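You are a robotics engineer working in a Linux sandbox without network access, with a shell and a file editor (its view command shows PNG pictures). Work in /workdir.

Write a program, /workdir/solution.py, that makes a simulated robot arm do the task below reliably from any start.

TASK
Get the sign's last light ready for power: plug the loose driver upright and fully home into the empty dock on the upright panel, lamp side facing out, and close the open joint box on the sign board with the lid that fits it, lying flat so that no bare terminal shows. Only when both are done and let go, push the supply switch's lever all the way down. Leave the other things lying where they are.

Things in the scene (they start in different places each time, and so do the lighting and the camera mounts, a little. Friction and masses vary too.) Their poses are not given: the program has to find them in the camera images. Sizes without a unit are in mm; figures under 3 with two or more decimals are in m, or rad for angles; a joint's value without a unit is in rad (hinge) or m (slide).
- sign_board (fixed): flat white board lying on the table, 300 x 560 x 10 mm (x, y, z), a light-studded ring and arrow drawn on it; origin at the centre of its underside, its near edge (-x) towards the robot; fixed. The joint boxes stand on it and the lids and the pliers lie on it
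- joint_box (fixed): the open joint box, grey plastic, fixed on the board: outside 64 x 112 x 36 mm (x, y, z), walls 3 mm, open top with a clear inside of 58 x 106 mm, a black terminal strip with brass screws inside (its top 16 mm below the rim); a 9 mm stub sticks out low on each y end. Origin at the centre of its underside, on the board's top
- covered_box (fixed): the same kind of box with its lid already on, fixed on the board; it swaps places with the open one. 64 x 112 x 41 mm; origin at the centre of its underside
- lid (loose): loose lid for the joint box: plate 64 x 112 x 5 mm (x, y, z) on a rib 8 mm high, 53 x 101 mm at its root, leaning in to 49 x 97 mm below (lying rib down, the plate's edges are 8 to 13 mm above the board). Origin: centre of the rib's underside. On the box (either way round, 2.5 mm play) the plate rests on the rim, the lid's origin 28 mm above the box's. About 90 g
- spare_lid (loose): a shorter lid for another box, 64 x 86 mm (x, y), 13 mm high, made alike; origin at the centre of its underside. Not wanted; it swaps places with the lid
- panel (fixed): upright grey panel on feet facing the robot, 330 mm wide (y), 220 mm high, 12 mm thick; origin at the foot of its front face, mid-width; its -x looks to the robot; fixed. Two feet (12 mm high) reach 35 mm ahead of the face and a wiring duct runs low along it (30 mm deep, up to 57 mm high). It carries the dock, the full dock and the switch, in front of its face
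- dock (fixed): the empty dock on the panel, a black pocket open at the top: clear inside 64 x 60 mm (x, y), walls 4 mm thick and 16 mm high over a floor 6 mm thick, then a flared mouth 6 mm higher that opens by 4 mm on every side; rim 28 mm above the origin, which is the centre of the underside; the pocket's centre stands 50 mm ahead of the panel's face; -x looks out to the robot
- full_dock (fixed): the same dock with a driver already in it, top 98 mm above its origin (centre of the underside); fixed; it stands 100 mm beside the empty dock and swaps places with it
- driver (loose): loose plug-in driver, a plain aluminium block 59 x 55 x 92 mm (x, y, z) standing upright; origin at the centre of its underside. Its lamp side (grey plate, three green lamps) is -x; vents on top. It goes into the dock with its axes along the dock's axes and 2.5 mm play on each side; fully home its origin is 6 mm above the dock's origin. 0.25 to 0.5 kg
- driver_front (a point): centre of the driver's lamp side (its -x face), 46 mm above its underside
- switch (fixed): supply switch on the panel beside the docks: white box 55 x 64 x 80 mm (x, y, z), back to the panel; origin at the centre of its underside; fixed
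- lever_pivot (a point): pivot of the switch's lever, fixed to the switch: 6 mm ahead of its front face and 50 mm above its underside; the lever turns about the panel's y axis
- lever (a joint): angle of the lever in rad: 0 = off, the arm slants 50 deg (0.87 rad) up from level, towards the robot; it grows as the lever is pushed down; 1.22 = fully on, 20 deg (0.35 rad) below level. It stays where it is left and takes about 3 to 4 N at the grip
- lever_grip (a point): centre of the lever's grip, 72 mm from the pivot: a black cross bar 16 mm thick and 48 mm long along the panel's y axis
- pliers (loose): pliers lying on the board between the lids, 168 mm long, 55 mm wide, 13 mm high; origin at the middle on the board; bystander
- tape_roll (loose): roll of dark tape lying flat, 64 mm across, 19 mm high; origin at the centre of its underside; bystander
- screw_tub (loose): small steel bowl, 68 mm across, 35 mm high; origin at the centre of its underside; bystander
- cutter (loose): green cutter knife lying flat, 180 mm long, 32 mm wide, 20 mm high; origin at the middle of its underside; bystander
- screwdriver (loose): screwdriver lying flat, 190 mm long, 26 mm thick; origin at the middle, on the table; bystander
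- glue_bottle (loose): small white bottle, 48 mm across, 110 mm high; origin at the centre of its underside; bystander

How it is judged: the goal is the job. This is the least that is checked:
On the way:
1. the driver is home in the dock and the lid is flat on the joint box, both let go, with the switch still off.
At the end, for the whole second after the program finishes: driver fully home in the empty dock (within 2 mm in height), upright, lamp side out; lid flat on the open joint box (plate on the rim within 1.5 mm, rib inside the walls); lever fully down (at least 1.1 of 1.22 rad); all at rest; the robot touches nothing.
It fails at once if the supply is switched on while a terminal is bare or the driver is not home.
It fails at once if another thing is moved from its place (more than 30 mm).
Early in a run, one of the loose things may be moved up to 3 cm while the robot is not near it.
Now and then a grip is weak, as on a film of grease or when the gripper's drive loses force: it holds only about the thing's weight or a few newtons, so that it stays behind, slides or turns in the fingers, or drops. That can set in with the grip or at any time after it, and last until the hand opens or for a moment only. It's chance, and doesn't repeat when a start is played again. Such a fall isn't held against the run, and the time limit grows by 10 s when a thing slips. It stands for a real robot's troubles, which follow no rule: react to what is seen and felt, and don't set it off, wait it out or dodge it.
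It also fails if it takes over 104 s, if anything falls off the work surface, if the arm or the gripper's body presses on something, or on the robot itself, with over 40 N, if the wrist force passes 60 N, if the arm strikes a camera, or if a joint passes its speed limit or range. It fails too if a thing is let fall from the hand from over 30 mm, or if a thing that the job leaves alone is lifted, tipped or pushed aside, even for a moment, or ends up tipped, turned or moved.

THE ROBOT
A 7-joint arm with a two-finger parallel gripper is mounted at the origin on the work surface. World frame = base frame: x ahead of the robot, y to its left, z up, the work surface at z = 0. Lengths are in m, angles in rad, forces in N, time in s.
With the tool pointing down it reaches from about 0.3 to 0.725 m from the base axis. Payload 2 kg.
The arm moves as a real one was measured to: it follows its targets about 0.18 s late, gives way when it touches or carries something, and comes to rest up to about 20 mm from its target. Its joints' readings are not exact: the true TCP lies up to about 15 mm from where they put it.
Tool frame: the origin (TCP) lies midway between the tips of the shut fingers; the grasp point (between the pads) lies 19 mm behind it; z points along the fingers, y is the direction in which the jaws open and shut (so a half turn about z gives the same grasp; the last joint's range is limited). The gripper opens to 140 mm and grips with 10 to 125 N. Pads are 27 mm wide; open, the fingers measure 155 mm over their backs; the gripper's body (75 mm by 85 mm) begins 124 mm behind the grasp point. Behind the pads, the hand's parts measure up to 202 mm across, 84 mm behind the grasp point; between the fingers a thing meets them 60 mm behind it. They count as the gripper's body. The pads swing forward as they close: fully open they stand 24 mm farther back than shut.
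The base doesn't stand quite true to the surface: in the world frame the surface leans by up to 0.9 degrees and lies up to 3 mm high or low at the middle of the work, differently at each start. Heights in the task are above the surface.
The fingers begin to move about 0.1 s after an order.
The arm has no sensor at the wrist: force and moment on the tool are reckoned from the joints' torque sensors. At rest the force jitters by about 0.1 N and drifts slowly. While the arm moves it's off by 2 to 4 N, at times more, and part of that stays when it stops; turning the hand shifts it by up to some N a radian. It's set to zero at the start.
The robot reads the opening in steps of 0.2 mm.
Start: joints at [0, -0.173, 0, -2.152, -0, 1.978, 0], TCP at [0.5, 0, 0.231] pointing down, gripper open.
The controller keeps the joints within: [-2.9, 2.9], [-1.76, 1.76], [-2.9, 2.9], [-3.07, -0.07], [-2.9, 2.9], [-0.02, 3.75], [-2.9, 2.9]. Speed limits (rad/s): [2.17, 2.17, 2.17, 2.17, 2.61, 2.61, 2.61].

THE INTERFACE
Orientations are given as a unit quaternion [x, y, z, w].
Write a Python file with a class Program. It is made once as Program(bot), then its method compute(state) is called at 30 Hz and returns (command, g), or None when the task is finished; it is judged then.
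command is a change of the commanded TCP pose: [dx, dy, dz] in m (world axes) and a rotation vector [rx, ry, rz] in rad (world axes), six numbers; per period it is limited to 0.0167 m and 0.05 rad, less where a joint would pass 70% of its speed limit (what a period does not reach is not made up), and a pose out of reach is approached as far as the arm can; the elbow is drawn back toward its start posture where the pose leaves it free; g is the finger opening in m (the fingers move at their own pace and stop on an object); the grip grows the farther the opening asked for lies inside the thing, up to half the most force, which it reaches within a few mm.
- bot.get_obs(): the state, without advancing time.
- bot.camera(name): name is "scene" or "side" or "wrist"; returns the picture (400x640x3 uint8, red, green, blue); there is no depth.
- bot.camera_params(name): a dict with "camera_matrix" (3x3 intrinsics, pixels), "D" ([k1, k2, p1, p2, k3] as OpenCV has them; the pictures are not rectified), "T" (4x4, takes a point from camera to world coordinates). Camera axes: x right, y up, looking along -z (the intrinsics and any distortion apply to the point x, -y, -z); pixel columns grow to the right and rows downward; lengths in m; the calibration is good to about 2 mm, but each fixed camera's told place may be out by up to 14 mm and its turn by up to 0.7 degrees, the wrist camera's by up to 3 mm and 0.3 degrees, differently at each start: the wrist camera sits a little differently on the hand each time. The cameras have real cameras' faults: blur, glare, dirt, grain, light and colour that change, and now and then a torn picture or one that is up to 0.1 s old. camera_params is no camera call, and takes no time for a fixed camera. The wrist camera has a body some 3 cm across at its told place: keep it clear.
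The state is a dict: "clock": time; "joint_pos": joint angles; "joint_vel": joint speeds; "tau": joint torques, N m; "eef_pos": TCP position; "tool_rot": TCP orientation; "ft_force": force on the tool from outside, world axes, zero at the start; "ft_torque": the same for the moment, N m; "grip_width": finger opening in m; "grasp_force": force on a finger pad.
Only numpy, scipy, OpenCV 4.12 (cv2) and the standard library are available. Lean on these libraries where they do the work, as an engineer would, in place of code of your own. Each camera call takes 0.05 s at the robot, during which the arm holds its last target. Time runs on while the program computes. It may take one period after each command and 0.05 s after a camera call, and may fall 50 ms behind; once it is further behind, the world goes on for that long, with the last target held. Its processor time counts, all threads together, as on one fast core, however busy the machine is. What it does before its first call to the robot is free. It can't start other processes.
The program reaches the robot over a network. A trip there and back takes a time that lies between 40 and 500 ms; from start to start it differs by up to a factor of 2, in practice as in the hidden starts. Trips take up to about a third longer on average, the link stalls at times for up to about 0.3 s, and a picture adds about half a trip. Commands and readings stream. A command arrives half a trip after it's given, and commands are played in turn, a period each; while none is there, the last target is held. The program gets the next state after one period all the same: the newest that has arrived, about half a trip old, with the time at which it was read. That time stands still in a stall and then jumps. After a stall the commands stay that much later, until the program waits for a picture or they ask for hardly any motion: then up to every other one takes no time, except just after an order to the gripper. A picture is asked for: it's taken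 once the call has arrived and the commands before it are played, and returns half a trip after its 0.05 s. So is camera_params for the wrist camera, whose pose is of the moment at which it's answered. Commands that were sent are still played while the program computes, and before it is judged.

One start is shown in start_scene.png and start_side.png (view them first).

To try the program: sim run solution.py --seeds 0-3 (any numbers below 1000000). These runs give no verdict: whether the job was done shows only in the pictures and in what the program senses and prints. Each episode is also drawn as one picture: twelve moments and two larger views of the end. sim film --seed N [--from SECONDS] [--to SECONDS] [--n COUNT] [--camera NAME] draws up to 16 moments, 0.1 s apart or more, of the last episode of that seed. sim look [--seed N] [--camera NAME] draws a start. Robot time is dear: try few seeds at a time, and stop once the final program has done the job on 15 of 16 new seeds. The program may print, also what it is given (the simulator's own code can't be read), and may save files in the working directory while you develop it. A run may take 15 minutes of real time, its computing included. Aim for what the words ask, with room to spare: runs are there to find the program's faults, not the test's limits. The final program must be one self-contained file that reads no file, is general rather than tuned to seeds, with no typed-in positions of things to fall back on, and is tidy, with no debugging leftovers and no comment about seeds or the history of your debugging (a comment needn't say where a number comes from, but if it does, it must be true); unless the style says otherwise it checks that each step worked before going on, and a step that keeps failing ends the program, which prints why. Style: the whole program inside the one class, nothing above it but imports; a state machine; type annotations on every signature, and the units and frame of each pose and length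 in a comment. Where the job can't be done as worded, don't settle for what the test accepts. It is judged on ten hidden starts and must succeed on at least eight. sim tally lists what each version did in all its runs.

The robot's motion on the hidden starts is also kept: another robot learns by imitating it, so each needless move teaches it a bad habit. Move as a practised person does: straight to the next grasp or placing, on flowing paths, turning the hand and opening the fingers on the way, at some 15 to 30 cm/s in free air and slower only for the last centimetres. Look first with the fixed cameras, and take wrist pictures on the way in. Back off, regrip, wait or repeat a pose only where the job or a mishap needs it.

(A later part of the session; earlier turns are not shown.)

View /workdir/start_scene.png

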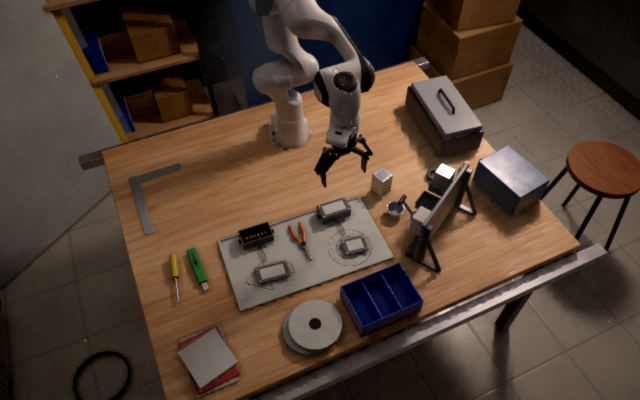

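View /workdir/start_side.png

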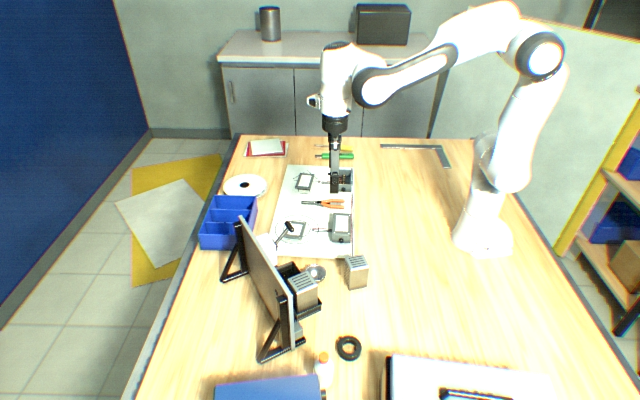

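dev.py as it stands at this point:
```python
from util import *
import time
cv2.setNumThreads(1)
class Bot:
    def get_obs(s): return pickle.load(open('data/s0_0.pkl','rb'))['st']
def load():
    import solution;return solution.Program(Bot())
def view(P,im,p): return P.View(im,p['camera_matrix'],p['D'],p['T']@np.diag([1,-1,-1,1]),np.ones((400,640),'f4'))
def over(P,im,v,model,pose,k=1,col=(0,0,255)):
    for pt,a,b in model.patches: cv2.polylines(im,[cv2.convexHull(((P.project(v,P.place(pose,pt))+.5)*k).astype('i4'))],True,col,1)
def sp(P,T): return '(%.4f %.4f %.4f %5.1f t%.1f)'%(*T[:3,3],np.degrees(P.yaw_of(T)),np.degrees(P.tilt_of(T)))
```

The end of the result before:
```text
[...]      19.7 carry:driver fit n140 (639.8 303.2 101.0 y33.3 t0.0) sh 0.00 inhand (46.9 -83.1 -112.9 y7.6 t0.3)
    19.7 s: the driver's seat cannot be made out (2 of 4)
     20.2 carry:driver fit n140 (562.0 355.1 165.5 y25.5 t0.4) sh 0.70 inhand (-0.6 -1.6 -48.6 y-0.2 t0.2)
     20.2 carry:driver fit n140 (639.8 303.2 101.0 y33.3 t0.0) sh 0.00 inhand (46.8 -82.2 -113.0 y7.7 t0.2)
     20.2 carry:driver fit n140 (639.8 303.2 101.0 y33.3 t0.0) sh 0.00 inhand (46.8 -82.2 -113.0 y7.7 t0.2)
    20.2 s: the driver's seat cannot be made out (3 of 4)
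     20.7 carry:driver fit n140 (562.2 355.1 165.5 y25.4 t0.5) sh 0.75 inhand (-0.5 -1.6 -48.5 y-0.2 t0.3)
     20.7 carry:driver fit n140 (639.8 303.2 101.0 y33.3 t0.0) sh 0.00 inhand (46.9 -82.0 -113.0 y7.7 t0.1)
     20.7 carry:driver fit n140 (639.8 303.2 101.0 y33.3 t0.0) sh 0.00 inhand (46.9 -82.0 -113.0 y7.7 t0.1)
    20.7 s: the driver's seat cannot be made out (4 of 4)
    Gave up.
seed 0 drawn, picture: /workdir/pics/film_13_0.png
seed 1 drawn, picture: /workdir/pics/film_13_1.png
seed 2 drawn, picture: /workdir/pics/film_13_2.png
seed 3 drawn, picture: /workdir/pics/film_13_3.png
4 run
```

```bash
cd /workdir; cat > pk.py <<'E'
from dev import *
import sys,glob
P=load();ims=[]
for a in sys.argv[1:]:
    f,ids=a.split(':');log,pics=pickle.load(open(glob.glob(f'data/r_*{f}*')[0],'rb'));pics=[p for p in pics if p['cam']=='wrist']
    for i in ids.split(','):
        p=pics[int(i)];im=p['v']['rgb'][...,::-1].copy();cv2.putText(im,'%s %d %.1f %s'%(f,int(i),p['t'],p['name']),(5,15),0,.5,(255,0,255));ims.append(im)
while len(ims)%3: ims.append(0*ims[0])
cv2.imwrite('m.png',np.vstack([np.hstack(ims[i:i+3]) for i in range(0,len(ims),3)]))
E
python3 pk.py 17237:0,1 17231:0,1 16339:0,1,3,4 15784:0,1,3,4
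```

View /workdir/m.png

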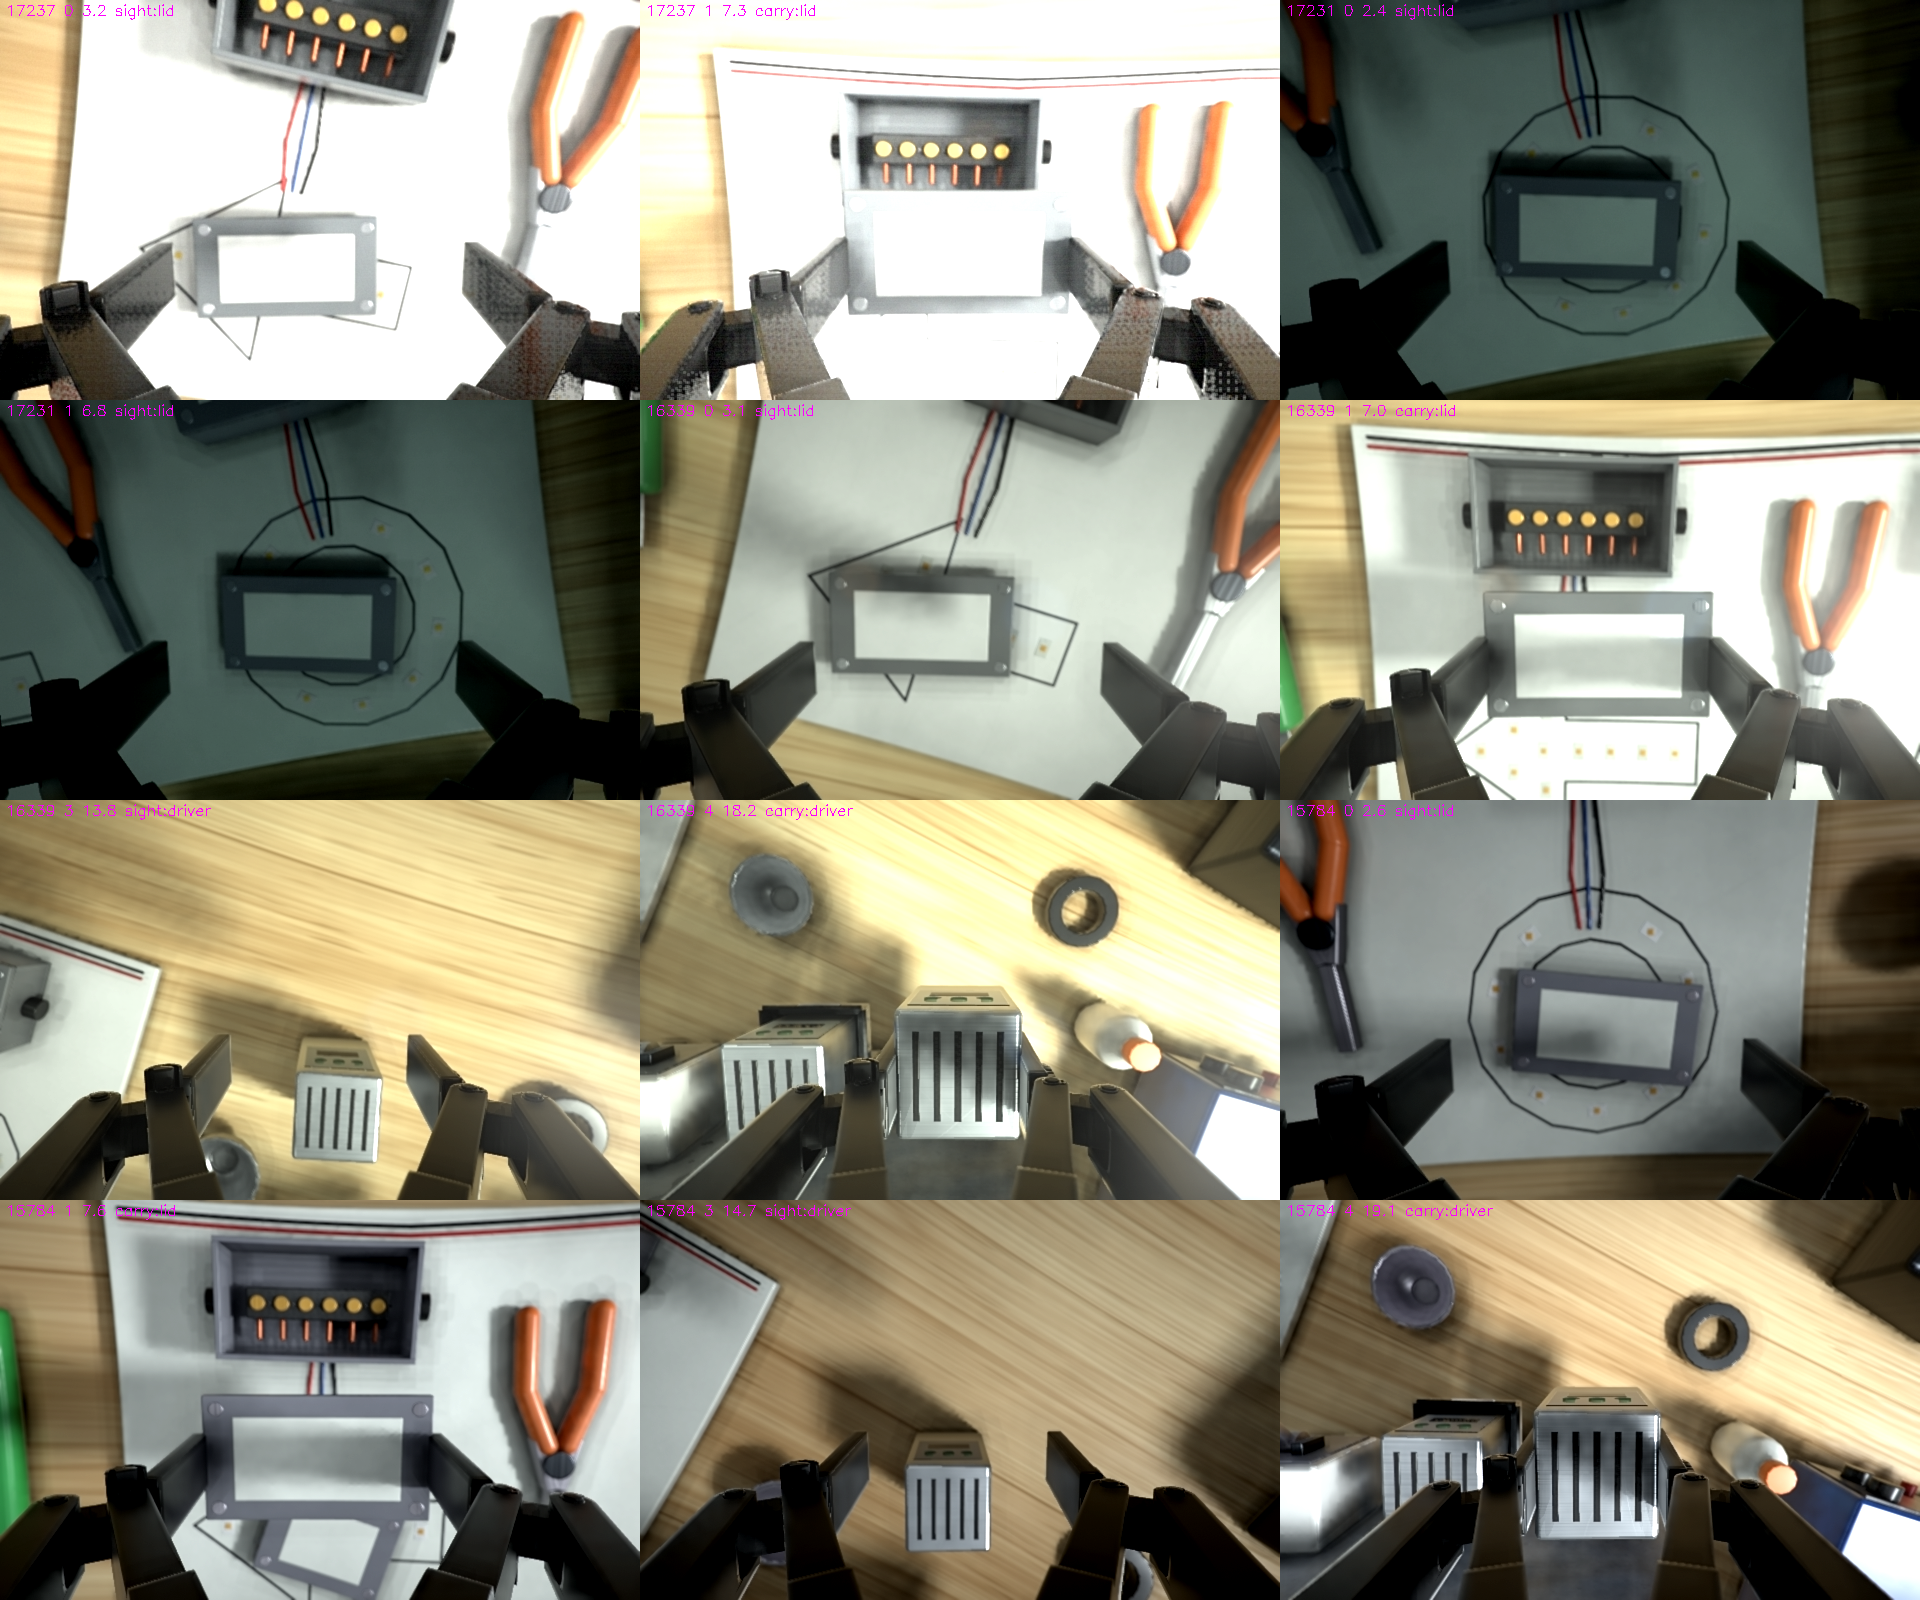

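```bash
cd /workdir; cat > zoom.py <<'E'
from dev import *
import sys,glob
P=load();ims=[]
for a in sys.argv[1:]:
    f,ids=a.split(':');log,pics=pickle.load(open(glob.glob(f'data/r_*{f}*')[0],'rb'));pics=[p for p in pics if p['cam']=='wrist']
    for i in ids.split(','):
        p=pics[int(i)];v=P.View(**p['v']);im=v.rgb[...,::-1];im=cv2.convertScaleAbs(im,alpha=250/np.percentile(im,99));im=cv2.resize(im,None,fx=3,fy=3,interpolation=cv2.INTER_CUBIC)
        for e,T,sh,lv in p['fits'][:2]:
            for u in P.project(v,P.place(T,e[:,:3])): cv2.circle(im,tuple(np.round((u+.5)*3-.5).astype(int)),1,(0,0,255),-1)
        ims.append(im[480:1020,480:1440])
cv2.imwrite('m.png',np.vstack([np.hstack(ims[i:i+2]) for i in range(0,len(ims),2)]))
E
python3 zoom.py 17237:0,1 17231:0 16339:0 15784:0,4
```

View /workdir/m.png

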